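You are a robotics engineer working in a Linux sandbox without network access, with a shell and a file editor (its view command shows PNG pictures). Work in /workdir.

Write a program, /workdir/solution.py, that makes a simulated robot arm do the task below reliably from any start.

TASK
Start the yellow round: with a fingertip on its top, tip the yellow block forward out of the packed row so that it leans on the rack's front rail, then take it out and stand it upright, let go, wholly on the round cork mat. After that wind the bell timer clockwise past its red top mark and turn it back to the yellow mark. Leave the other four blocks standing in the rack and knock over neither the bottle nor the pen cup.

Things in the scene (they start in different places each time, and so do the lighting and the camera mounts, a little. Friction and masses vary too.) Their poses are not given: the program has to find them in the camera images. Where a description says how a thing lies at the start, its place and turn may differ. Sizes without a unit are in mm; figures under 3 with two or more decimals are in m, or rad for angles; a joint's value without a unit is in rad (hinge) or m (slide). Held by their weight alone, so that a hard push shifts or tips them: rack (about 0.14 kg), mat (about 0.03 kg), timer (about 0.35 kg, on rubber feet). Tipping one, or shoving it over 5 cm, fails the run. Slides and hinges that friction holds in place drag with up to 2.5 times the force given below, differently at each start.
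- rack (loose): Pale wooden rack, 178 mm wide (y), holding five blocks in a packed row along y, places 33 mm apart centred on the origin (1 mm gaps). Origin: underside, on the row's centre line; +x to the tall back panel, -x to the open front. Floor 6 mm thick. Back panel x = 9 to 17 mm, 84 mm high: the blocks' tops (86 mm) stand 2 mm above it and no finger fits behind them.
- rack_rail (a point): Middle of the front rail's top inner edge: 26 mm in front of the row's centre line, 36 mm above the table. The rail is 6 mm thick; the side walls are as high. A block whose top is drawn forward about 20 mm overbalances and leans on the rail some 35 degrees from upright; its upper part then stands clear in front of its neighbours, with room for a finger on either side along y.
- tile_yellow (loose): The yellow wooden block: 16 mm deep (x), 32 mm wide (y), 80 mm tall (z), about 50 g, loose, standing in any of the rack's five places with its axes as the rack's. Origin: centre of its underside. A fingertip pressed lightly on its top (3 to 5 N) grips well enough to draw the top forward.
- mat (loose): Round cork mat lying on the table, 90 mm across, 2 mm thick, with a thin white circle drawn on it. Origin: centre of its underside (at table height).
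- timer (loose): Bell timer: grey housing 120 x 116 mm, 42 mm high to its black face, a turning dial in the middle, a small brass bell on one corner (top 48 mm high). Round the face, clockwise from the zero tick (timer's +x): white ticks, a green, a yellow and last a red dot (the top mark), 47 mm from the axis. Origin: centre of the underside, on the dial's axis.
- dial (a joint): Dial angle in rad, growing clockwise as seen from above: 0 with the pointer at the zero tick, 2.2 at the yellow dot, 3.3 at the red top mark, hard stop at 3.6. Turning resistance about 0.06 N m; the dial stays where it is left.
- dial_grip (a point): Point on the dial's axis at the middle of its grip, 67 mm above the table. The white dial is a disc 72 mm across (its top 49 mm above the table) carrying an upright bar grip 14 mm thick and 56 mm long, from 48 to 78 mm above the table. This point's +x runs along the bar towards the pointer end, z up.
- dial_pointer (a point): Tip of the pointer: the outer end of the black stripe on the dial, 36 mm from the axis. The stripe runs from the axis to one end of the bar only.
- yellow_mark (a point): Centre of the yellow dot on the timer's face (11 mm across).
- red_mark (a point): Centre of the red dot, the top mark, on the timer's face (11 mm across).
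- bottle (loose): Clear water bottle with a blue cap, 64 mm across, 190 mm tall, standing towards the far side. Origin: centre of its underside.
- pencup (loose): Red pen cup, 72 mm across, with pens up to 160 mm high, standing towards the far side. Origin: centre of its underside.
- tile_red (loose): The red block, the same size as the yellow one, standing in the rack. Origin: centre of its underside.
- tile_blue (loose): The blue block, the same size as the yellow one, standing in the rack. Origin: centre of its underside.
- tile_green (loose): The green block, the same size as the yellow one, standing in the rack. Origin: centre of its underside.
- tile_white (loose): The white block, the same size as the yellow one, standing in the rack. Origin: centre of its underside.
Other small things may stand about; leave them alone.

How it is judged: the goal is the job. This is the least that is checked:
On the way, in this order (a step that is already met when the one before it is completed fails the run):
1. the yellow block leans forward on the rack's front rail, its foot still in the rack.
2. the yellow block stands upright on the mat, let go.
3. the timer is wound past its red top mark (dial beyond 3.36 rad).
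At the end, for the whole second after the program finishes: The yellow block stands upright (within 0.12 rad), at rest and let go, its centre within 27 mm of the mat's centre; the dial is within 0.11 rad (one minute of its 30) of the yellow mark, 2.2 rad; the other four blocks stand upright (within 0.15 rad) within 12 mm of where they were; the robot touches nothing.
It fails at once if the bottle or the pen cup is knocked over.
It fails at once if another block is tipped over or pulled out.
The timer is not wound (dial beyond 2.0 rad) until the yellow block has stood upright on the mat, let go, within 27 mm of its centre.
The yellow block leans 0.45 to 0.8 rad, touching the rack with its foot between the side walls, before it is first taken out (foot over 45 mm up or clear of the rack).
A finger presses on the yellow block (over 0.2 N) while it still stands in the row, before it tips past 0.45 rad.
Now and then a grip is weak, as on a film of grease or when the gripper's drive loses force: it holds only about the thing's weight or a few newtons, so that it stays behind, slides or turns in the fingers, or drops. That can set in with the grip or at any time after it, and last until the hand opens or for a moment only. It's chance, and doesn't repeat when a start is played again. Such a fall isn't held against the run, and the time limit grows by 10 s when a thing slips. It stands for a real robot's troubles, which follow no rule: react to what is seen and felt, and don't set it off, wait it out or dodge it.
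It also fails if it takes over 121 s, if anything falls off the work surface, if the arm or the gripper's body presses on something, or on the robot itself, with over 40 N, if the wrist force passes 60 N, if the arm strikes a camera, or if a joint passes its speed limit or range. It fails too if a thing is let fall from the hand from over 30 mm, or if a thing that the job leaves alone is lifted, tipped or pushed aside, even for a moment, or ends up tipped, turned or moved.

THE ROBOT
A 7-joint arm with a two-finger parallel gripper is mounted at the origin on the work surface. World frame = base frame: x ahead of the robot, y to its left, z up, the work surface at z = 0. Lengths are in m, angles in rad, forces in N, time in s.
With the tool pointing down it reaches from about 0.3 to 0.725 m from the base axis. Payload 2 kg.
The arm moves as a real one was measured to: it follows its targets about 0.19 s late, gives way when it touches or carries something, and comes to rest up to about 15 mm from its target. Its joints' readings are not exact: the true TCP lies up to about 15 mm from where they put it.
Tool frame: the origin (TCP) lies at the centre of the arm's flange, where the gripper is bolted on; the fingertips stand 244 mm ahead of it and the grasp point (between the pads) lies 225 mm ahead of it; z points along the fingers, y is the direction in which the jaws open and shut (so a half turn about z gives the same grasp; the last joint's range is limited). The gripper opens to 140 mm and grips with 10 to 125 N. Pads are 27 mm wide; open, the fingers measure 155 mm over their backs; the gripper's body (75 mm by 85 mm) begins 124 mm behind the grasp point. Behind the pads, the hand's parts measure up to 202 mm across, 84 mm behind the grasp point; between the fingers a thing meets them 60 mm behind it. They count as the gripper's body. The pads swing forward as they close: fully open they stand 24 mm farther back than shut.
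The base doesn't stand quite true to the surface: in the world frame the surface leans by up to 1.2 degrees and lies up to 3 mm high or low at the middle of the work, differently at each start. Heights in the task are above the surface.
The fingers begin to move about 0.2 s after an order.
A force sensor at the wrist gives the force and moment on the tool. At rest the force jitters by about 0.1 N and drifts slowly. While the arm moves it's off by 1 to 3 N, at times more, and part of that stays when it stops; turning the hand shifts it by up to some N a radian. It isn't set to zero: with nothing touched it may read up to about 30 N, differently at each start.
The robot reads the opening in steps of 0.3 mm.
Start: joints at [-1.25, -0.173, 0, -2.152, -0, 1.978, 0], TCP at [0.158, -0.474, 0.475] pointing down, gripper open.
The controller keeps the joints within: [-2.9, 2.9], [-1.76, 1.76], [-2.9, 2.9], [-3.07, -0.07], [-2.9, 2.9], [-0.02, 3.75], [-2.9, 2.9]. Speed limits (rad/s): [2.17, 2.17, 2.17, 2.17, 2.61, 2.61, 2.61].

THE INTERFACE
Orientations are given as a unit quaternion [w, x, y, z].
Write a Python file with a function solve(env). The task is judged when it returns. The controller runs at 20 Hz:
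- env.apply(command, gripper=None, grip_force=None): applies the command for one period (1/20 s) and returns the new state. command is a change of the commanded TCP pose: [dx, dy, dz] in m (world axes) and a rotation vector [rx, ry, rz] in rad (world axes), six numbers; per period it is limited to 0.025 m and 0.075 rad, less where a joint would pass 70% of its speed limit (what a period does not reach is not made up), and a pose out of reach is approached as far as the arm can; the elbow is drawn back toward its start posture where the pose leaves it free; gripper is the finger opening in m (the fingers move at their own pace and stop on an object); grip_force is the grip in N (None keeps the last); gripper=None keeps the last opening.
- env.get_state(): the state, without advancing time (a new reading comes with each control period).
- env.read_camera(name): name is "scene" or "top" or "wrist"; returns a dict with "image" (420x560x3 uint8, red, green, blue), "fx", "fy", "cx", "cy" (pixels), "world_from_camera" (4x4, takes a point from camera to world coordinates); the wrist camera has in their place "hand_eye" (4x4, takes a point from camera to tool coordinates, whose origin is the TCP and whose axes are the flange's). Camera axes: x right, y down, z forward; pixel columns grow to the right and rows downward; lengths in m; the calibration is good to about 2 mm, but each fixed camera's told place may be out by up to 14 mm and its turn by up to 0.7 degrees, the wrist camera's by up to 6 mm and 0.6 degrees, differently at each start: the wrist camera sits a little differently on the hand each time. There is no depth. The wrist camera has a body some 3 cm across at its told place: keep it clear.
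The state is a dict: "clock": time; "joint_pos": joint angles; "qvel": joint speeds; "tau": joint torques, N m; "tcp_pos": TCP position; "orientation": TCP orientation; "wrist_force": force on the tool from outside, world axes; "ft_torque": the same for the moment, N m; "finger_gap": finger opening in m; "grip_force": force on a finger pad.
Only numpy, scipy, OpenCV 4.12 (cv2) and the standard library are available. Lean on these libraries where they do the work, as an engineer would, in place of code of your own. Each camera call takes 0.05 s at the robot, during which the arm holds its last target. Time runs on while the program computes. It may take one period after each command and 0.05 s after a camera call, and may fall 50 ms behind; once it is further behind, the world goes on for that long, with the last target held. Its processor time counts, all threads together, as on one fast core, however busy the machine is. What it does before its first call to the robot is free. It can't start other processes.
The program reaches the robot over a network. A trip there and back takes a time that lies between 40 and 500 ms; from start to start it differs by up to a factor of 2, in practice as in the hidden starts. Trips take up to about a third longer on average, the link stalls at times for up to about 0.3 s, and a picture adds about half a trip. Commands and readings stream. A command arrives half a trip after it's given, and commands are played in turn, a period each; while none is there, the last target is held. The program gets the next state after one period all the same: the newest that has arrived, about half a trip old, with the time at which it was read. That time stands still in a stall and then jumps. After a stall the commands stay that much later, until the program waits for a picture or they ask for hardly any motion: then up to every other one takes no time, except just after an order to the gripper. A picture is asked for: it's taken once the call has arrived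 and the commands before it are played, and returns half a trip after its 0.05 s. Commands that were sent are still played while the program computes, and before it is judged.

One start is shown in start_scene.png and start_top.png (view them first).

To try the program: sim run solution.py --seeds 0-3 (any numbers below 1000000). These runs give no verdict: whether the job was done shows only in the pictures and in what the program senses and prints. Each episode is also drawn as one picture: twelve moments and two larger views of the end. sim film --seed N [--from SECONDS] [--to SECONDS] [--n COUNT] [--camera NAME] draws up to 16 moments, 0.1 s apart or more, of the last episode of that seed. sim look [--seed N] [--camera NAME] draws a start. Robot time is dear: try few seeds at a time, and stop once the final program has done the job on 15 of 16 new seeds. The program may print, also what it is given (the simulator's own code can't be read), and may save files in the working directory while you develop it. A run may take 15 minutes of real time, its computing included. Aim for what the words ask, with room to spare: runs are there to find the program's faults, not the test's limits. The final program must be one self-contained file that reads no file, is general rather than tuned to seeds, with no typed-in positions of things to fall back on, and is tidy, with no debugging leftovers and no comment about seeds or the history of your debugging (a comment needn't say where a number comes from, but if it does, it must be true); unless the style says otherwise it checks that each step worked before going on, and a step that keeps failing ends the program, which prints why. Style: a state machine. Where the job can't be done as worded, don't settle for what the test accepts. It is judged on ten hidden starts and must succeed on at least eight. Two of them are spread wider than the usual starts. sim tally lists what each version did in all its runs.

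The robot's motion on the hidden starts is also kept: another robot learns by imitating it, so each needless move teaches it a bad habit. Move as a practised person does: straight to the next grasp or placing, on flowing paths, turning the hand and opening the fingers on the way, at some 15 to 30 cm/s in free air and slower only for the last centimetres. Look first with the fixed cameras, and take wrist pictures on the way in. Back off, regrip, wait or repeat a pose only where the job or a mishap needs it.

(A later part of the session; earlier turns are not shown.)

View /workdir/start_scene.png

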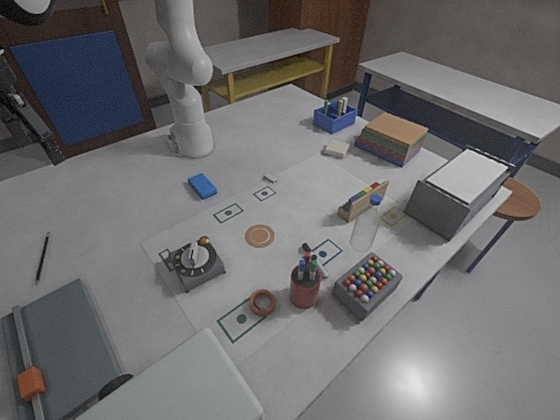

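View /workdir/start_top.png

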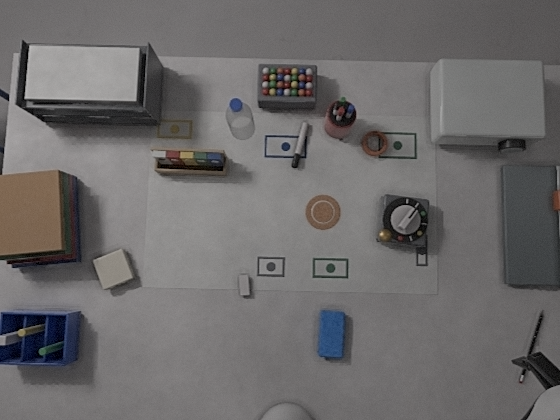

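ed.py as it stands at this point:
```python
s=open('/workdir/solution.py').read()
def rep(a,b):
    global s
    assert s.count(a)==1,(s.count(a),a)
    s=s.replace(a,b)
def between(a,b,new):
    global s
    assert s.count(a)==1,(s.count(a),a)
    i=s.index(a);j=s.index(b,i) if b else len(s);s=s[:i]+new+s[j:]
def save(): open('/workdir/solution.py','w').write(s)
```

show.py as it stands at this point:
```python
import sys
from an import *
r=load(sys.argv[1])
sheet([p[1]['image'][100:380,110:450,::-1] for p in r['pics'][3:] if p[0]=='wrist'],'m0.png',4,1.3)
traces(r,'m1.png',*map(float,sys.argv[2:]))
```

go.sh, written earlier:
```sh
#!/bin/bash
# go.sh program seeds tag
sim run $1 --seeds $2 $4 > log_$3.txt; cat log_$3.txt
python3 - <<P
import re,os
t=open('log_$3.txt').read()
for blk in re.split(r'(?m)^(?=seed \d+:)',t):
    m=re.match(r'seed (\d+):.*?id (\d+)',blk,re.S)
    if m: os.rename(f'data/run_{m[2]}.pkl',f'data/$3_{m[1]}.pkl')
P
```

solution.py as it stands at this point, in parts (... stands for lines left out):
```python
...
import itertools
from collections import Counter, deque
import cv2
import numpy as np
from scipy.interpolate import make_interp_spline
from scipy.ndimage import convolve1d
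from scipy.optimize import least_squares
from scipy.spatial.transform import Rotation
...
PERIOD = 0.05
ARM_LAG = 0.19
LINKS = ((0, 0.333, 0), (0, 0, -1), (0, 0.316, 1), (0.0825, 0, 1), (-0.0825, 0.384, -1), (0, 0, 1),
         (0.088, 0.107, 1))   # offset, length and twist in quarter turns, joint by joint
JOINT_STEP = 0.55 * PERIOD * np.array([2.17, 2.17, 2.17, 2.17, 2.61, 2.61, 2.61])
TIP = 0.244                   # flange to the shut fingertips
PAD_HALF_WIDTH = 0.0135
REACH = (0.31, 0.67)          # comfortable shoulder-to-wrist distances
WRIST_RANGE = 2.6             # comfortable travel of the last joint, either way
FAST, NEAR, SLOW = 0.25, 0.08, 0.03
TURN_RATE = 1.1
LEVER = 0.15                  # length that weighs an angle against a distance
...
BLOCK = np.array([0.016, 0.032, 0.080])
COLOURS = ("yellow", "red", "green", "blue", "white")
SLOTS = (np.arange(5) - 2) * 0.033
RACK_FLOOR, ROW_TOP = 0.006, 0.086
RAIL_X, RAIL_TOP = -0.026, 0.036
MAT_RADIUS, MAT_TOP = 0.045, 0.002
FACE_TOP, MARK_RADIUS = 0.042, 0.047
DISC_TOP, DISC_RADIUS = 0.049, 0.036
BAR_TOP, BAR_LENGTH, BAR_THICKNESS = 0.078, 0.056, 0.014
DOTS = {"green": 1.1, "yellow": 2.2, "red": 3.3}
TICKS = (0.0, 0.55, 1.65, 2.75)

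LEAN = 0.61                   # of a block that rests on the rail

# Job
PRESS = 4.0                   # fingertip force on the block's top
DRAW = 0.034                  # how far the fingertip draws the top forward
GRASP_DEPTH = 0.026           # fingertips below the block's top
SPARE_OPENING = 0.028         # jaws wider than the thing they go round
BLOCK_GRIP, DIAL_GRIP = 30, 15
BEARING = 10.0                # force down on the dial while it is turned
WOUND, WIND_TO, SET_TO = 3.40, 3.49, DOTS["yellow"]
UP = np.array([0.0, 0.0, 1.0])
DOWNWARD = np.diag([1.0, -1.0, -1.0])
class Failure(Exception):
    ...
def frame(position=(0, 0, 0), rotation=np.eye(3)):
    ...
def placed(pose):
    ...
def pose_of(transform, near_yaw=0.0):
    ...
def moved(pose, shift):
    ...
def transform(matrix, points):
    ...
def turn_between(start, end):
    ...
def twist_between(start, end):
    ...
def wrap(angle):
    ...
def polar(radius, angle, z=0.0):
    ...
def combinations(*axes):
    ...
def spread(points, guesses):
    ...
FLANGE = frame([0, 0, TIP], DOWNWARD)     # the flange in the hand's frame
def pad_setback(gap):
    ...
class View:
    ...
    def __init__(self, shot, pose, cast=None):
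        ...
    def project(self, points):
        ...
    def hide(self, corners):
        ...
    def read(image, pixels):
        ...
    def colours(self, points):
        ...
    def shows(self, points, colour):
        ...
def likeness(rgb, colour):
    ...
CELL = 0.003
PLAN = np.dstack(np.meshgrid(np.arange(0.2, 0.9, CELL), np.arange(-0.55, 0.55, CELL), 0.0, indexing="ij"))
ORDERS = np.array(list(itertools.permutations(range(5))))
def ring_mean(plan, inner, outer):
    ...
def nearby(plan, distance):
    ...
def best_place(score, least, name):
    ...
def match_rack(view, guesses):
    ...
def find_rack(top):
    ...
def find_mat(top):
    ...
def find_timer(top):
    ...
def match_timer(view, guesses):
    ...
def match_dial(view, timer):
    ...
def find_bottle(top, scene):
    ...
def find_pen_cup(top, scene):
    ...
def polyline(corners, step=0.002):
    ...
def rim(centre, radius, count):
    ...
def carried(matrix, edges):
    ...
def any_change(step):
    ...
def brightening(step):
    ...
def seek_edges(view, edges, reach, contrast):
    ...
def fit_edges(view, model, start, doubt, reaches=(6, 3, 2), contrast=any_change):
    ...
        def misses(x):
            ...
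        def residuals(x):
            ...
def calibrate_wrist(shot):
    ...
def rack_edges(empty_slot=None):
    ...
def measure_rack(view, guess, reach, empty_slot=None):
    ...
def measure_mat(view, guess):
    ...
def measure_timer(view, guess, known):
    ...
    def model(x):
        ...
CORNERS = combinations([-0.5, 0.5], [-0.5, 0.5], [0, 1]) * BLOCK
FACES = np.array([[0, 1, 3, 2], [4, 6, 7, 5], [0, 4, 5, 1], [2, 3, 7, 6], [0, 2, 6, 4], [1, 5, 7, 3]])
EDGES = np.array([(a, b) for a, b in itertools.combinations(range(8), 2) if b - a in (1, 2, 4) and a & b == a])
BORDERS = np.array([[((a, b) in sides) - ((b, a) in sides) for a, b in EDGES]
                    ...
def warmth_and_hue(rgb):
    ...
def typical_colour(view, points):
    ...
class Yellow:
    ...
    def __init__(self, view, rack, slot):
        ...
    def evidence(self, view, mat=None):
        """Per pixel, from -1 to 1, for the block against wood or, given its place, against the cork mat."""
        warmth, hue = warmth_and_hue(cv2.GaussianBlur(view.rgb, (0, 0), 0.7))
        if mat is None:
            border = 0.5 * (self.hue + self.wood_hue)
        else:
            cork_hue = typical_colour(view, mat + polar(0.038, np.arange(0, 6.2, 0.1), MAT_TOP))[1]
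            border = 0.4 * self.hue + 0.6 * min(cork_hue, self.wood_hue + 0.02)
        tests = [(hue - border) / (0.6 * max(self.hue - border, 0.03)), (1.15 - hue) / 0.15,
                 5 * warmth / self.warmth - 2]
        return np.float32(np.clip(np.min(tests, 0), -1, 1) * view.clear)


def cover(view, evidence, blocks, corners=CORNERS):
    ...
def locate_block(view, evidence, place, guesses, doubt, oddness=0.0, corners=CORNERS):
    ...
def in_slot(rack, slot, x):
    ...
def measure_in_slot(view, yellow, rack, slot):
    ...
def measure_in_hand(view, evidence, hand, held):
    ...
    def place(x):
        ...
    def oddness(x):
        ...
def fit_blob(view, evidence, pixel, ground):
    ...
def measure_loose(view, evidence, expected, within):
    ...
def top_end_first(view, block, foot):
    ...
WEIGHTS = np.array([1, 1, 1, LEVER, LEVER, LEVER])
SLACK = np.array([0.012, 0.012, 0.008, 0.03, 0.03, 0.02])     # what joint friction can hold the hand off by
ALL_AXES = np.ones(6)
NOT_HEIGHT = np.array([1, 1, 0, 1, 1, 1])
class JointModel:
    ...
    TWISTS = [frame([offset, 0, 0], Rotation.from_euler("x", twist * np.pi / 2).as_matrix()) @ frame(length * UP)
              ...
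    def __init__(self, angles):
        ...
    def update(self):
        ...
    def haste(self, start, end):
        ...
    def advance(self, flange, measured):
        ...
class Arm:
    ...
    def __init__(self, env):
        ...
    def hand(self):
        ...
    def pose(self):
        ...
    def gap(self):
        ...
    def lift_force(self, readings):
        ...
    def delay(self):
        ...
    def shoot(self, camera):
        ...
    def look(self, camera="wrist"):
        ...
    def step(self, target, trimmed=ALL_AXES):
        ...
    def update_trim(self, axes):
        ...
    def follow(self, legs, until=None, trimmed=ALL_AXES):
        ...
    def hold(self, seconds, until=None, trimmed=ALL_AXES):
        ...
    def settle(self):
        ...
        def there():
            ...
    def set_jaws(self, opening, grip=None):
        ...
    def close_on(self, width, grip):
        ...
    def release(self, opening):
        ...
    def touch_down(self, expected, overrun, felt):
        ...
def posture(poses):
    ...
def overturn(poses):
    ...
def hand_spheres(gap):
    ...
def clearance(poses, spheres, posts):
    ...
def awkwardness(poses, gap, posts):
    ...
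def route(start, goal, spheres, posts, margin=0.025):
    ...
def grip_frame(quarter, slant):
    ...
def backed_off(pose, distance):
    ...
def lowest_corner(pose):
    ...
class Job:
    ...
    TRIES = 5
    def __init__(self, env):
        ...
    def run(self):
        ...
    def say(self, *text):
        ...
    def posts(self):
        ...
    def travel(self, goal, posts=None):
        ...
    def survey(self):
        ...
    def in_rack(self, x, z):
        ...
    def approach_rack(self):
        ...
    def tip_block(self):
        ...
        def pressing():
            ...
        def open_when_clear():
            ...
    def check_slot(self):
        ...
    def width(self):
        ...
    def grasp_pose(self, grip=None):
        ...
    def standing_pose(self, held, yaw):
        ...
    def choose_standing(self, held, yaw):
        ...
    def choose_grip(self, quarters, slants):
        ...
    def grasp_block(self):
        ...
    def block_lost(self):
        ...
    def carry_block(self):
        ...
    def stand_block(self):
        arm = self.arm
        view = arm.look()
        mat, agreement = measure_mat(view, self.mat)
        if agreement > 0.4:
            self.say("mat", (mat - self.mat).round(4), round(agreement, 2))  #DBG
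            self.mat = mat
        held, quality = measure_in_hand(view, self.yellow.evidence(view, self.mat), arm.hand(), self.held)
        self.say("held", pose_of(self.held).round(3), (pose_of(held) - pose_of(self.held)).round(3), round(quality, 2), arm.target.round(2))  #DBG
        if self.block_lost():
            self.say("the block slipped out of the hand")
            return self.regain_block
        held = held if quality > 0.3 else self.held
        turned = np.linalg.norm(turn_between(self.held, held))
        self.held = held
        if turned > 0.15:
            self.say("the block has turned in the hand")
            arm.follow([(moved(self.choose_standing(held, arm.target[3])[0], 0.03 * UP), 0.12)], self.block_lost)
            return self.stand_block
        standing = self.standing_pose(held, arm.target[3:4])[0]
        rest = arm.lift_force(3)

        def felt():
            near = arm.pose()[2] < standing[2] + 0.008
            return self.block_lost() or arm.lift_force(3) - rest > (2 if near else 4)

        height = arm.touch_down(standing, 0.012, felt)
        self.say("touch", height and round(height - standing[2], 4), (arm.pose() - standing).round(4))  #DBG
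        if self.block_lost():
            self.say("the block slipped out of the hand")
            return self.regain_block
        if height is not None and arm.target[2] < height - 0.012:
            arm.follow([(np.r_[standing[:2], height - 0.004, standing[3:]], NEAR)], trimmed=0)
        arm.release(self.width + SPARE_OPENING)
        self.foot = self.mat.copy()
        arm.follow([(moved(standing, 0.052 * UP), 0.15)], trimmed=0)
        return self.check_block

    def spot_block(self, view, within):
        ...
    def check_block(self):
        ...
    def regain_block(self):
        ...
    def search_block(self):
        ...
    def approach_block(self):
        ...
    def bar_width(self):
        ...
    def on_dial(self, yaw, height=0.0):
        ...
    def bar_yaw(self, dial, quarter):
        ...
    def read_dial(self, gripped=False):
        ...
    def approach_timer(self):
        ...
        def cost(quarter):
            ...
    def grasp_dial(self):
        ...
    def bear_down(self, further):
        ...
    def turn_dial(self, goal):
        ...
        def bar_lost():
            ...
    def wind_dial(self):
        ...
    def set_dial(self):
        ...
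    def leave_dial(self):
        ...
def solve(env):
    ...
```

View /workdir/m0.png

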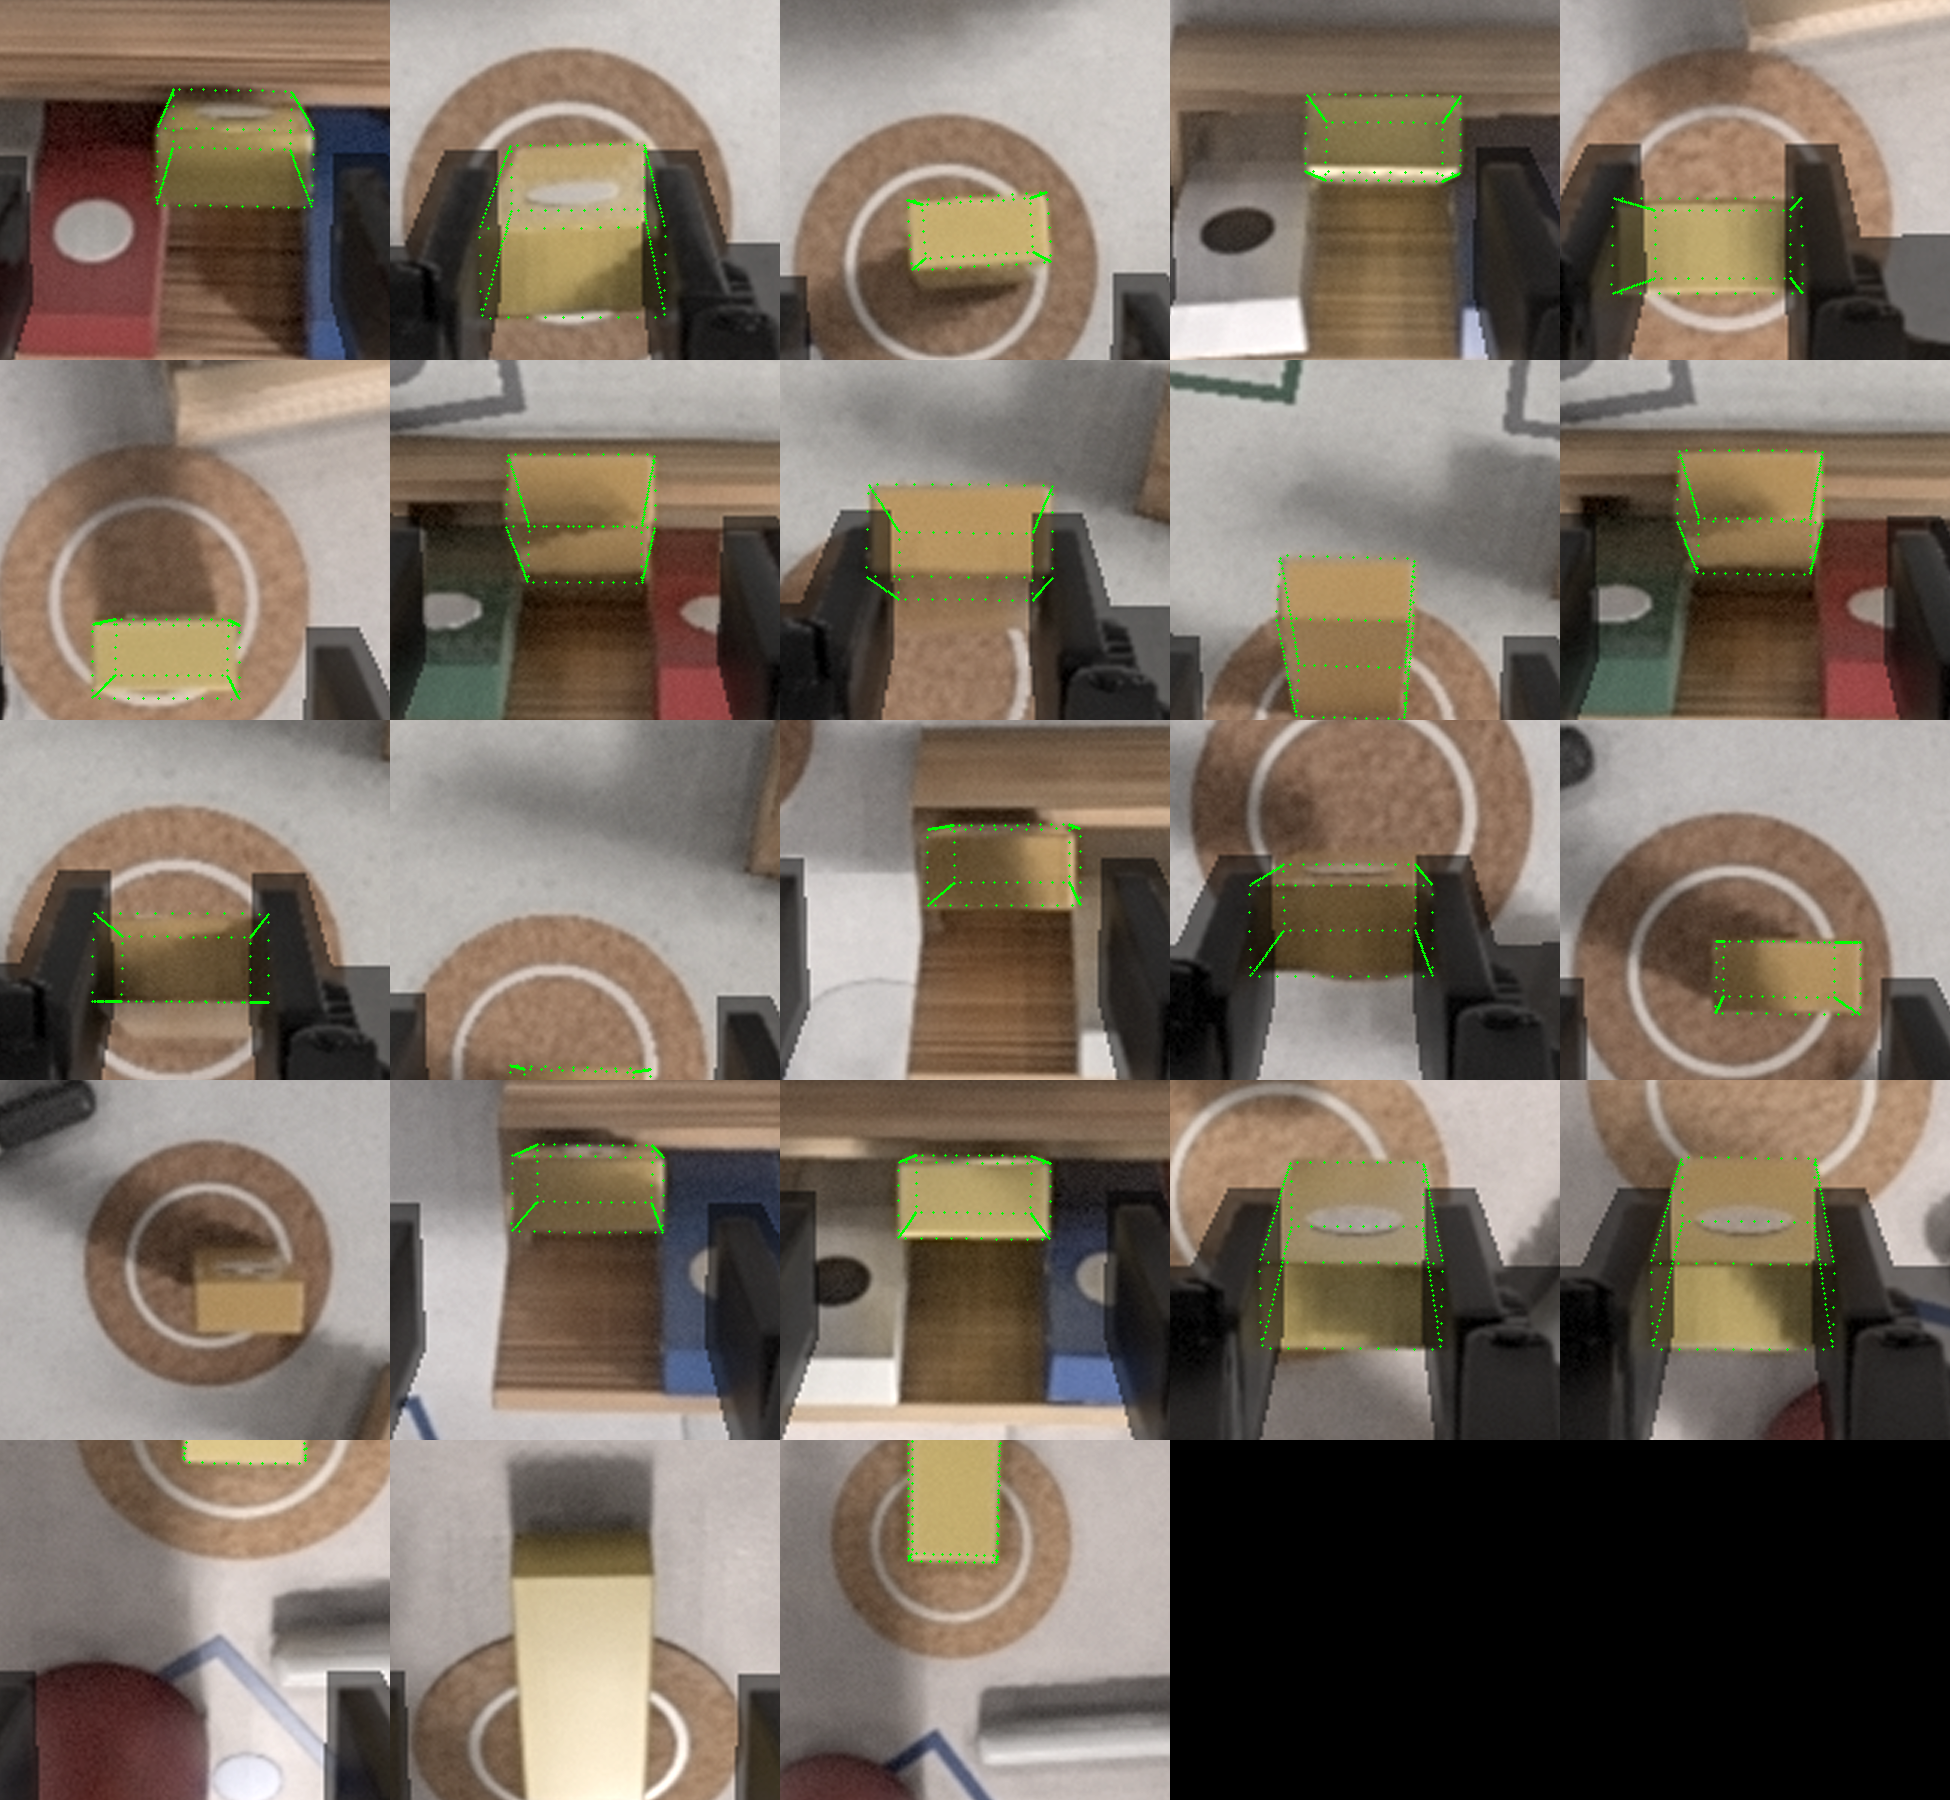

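```bash
cd /workdir; python3 - <<'E'
from ed import *
rep("LEAN = 0.61 ","LEAN = 0.63 ")
rep("0.4 * self.hue + 0.6 * min(","0.3 * self.hue + 0.7 * min(")
rep('''        held = held if quality > 0.3 else self.held
        turned = np.linalg.norm(turn_between(self.held, held))
        self.held = held
        if turned > 0.15:
            self.say("the block has turned in the hand")
            arm.follow([(moved(self.choose_standing(held, arm.target[3])[0], 0.03 * UP), 0.12)], self.block_lost)
            return self.stand_block
        standing = self.standing_pose(held, arm.target[3:4])[0]
''','''        if quality > 0.3 and np.linalg.norm(turn_between(self.held, held)) > 0.13:
            self.say("the block has turned in the hand")
            self.held = held
            arm.follow([(moved(self.choose_standing(held, arm.target[3])[0], 0.03 * UP), 0.12)], self.block_lost)
            return self.stand_block
        if quality > 0.3:
            expected = pose_of(self.held)
            self.held = placed((expected + pose_of(held, expected[3])) / 2)
        standing = self.standing_pose(self.held, arm.target[3:4])[0]
''')
save()
E
./go.sh dev.py 3-6 d;  python3 show.py d_3
```

View /workdir/m1.png

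```text
seed 3: ran (35.73 s, 0.63 s of it while the program computed)
  peaks (forces smoothed over 0.04 s; joint_speed as a share of its limit): {'wrist_N': 16.22, 'joint_speed': 0.53}
  printed:
      0.0 s  survey
      1.2 s  approach_rack
      5.3 s  rack [ 0.6127  0.2053 -0.0007  0.021  -0.0037  0.017 ] [ 0.0167 -0.0007 -0.0007 -0.029  -0.0037  0.017 ] 0 0 6.11 0.83
      5.3 s  tip_block
      7.4 s  touch 0.0026 [ 0.0016 -0.0017  0.0026  0.0059 -0.0097 -0.0058]
      9.9 s  check_slot
     10.4 s  lean [-0.0077  0.0042  0.003   0.009   0.0008  0.014 ] 0.85 [-0.0006 -0.0658  0.0104  0.0026  0.0005  0.5972] 0.82 [0.   0.45]
     10.4 s  grasp_block
     12.6 s  grasp err [-0.0042 -0.0006  0.0034 -0.0079  0.0011  0.0035]
     13.3 s  carry_block
     15.7 s  stand_block
     16.3 s  mat [-0.0107  0.0055 -0.0023] 0.97
     16.3 s  held [ 0.028  0.    -0.05   0.     0.     0.445] [0.004 0.001 0.001 0.    0.001 0.045] 0.68 [ 0.58  0.04  0.09 -0.97  0.   -0.44]
     17.7 s  touch 0.0037 [-0.0043  0.0006  0.0037  0.0042 -0.0163 -0.0211]
     19.0 s  check_block
       blob 885 [ 0.571  0.047 -0.003 -0.964 -0.002  0.018] 0.55 0.98
     19.6 s  approach_timer
     22.4 s  timer [-0.0125  0.0039  0.0004  0.0125  0.0005  0.0024] 0.54 0.96
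     22.4 s  grasp_dial
     25.0 s  grasp err [-0.0046  0.0018  0.003   0.0019 -0.0007  0.0007]
     26.1 s  wind_dial
     29.9 s  timer [-0.0027 -0.0041  0.0001 -0.042  -0.0007 -0.0001] 3.455 0.86
     29.9 s  set_dial
     32.1 s  timer [-0.0013 -0.0034  0.0007 -0.0216 -0.004   0.0041] 2.25 0.84
     32.1 s  leave_dial
     34.2 s  timer [-0.0013 -0.0051  0.0015 -0.0314 -0.0038  0.0039] 2.24 0.98
    done: the block stands on the mat and the timer is set
    id 53145
seed 4: ran (34.04 s, 0.69 s of it while the program computed)
  peaks (forces smoothed over 0.04 s; joint_speed as a share of its limit): {'wrist_N': 13.55, 'joint_speed': 0.54}
  printed:
      0.0 s  survey
      1.0 s  approach_rack
      5.1 s  rack [ 0.6047  0.2129  0.0027 -0.1747 -0.0016  0.0038] [ 0.0231 -0.0084  0.0027 -0.0147 -0.0016  0.0038] 0 0 5.84 0.92
      5.1 s  tip_block
      7.2 s  touch 0.0015 [ 0.0046 -0.0006  0.0015  0.0041 -0.0084 -0.0013]
      9.7 s  check_slot
     10.2 s  lean [-0.007   0.0028  0.0036  0.0067 -0.0052  0.0126] 0.81 [-0.0004 -0.0663  0.0104 -0.0002 -0.      0.5976] 0.91 [0.  0.4]
     10.2 s  grasp_block
     12.2 s  grasp err [-0.0046 -0.0004  0.0029  0.0001  0.0027  0.0012]
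     12.9 s  carry_block
     15.7 s  stand_block
     16.3 s  mat [-0.0012 -0.0008  0.0037] 0.98
     16.3 s  held [ 0.025  0.    -0.052  0.     0.     0.395] [0.002 0.    0.001 0.    0.    0.042] 0.78 [ 0.62 -0.04  0.09  1.23  0.   -0.4 ]
     17.5 s  touch 0.0029 [-0.0038 -0.0018  0.0029  0.0052  0.0146 -0.0048]
     18.7 s  check_block
       blob 941 [ 0.611 -0.035  0.006 -1.905  0.002  0.003] 0.81 0.98
     19.2 s  approach_timer
     22.0 s  timer [-0.0053 -0.0045  0.0021 -0.0013 -0.0026 -0.0028] 0.466 0.98
     22.0 s  grasp_dial
     23.6 s  grasp err [-0.0015  0.0014  0.0047 -0.0008  0.0164  0.01  ]
     24.6 s  wind_dial
     28.3 s  timer [ 0.0022 -0.0032  0.0018 -0.0065 -0.0047 -0.0032] 3.506 0.84
     28.3 s  set_dial
     30.5 s  timer [ 0.0038 -0.0018  0.0021  0.0165 -0.003  -0.0008] 2.199 0.91
     30.5 s  leave_dial
     32.6 s  timer [ 0.0034 -0.0035  0.0035  0.0052 -0.0028 -0.001 ] 2.188 0.99
    done: the block stands on the mat and the timer is set
    id 750618
seed 5: ran (34.86 s, 0.69 s of it while the program computed)
  peaks (forces smoothed over 0.04 s; joint_speed as a share of its limit): {'wrist_N': 14.22, 'joint_speed': 0.51}
  printed:
      0.0 s  survey
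      0.8 s  approach_rack
      5.2 s  rack [ 0.6545  0.2256  0.0044 -0.0998  0.004   0.009 ] [ 0.0165 -0.0074  0.0044  0.0002  0.004   0.009 ] 1 1 5.81 0.87
      5.2 s  tip_block
      7.2 s  touch 0.0008 [ 0.0027 -0.0001  0.0008  0.0014 -0.0051 -0.002 ]
      9.8 s  check_slot
     10.3 s  lean [-0.008   0.0049  0.0054 -0.0052 -0.0016 -0.0087] 0.64 [ 0.0006 -0.0338  0.0102 -0.0021 -0.0007  0.6126] 0.96 [0.   0.35]
     10.3 s  grasp_block
     12.2 s  grasp err [-0.0037 -0.001   0.003   0.0002  0.0006  0.0022]
     12.8 s  carry_block
     15.8 s  stand_block
     16.3 s  mat [-0.0063 -0.0006 -0.0057] 0.89
     16.3 s  held [ 0.021  0.    -0.053  0.     0.     0.343] [-0.001 -0.    -0.     0.    -0.     0.006] 0.79 [ 0.65 -0.1   0.09 -1.31  0.   -0.34]
     17.7 s  touch 0.0033 [-0.0012  0.0028  0.0033 -0.0049 -0.0119 -0.0162]
     18.9 s  check_block
       blob 863 [ 0.642 -0.096 -0.005  1.837 -0.     0.004] 0.92 0.96
     19.4 s  approach_timer
     22.8 s  timer [-0.0066 -0.0062 -0.0077  0.0089 -0.0004  0.    ] 0.208 0.99
     22.8 s  grasp_dial
     24.5 s  grasp err [-0.0001  0.0015  0.0046 -0.0035  0.0004  0.0023]
     25.5 s  wind_dial
     29.4 s  timer [-0.0015 -0.0024 -0.0004 -0.0208 -0.0005 -0.0002] 3.473 0.9
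     29.4 s  set_dial
     31.5 s  timer [-0.0002 -0.0017  0.0001  0.0014 -0.0029  0.0013] 2.235 0.92
     31.5 s  leave_dial
     33.4 s  timer [-0.0002 -0.0033  0.0005 -0.0088 -0.0019  0.0015] 2.221 0.98
    done: the block stands on the mat and the timer is set
    id 72716
seed 6: ran (34.64 s, 0.61 s of it while the program computed)
  peaks (forces smoothed over 0.04 s; joint_speed as a share of its limit): {'wrist_N': 14.93, 'joint_speed': 0.5}
  printed:
      0.0 s  survey
      1.1 s  approach_rack
      5.3 s  rack [ 0.6216  0.2359  0.0027 -0.066  -0.0012  0.0103] [ 0.0203 -0.0052  0.0027 -0.016  -0.0012  0.0103] 0 0 5.73 0.75
      5.3 s  tip_block
      7.3 s  touch 0.0019 [ 0.0046 -0.0013  0.0019 -0.0003 -0.0127 -0.0006]
      9.9 s  check_slot
     10.4 s  lean [-0.0084  0.003   0.0042  0.0194 -0.0001 -0.0013] 0.81 [-0.0003 -0.0657  0.0105 -0.0005 -0.0005  0.6024] 0.83 [0.  0.4]
     10.4 s  grasp_block
     12.4 s  grasp err [-0.0046 -0.0009  0.0029 -0.0075  0.0014  0.0028]
     13.0 s  carry_block
     15.6 s  stand_block
     16.1 s  mat [-0.0079  0.0001 -0.0009] 0.9
     16.1 s  held [ 0.025  0.    -0.052  0.     0.     0.393] [-0.  0. -0.  0.  0. -0.] 0.77 [ 0.52 -0.04  0.09 -0.65  0.   -0.39]
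     17.4 s  touch 0.0053 [-0.0046  0.0016  0.0053  0.0029 -0.0056 -0.0276]
     18.6 s  check_block
       blob 932 [ 0.509 -0.033  0.004  2.483 -0.001  0.016] 0.91 0.97
     19.2 s  approach_timer
     21.8 s  timer [-0.0146  0.0011  0.0023  0.0407 -0.0021 -0.0019] 0.77 0.99
     21.8 s  grasp_dial
     24.4 s  grasp err [-0.0041 -0.      0.0017 -0.0007 -0.0009  0.0021]
     25.5 s  wind_dial
     28.9 s  timer [-0.0005 -0.0038 -0.0006 -0.0206 -0.0024 -0.0028] 3.483 0.87
     28.9 s  set_dial
     31.1 s  timer [ 0.0004 -0.0025  0.0006  0.0001 -0.0027 -0.0006] 2.217 0.91
     31.1 s  leave_dial
     33.2 s  timer [ 0.0007 -0.0043  0.0006 -0.0081 -0.0021 -0.0005] 2.199 0.99
    done: the block stands on the mat and the timer is set
    id 839281
seed 3 drawn, picture: /workdir/pics/film_39_3.png
seed 4 drawn, picture: /workdir/pics/film_39_4.png
seed 5 drawn, picture: /workdir/pics/film_39_5.png
seed 6 drawn, picture: /workdir/pics/film_39_6.png
4 run
```

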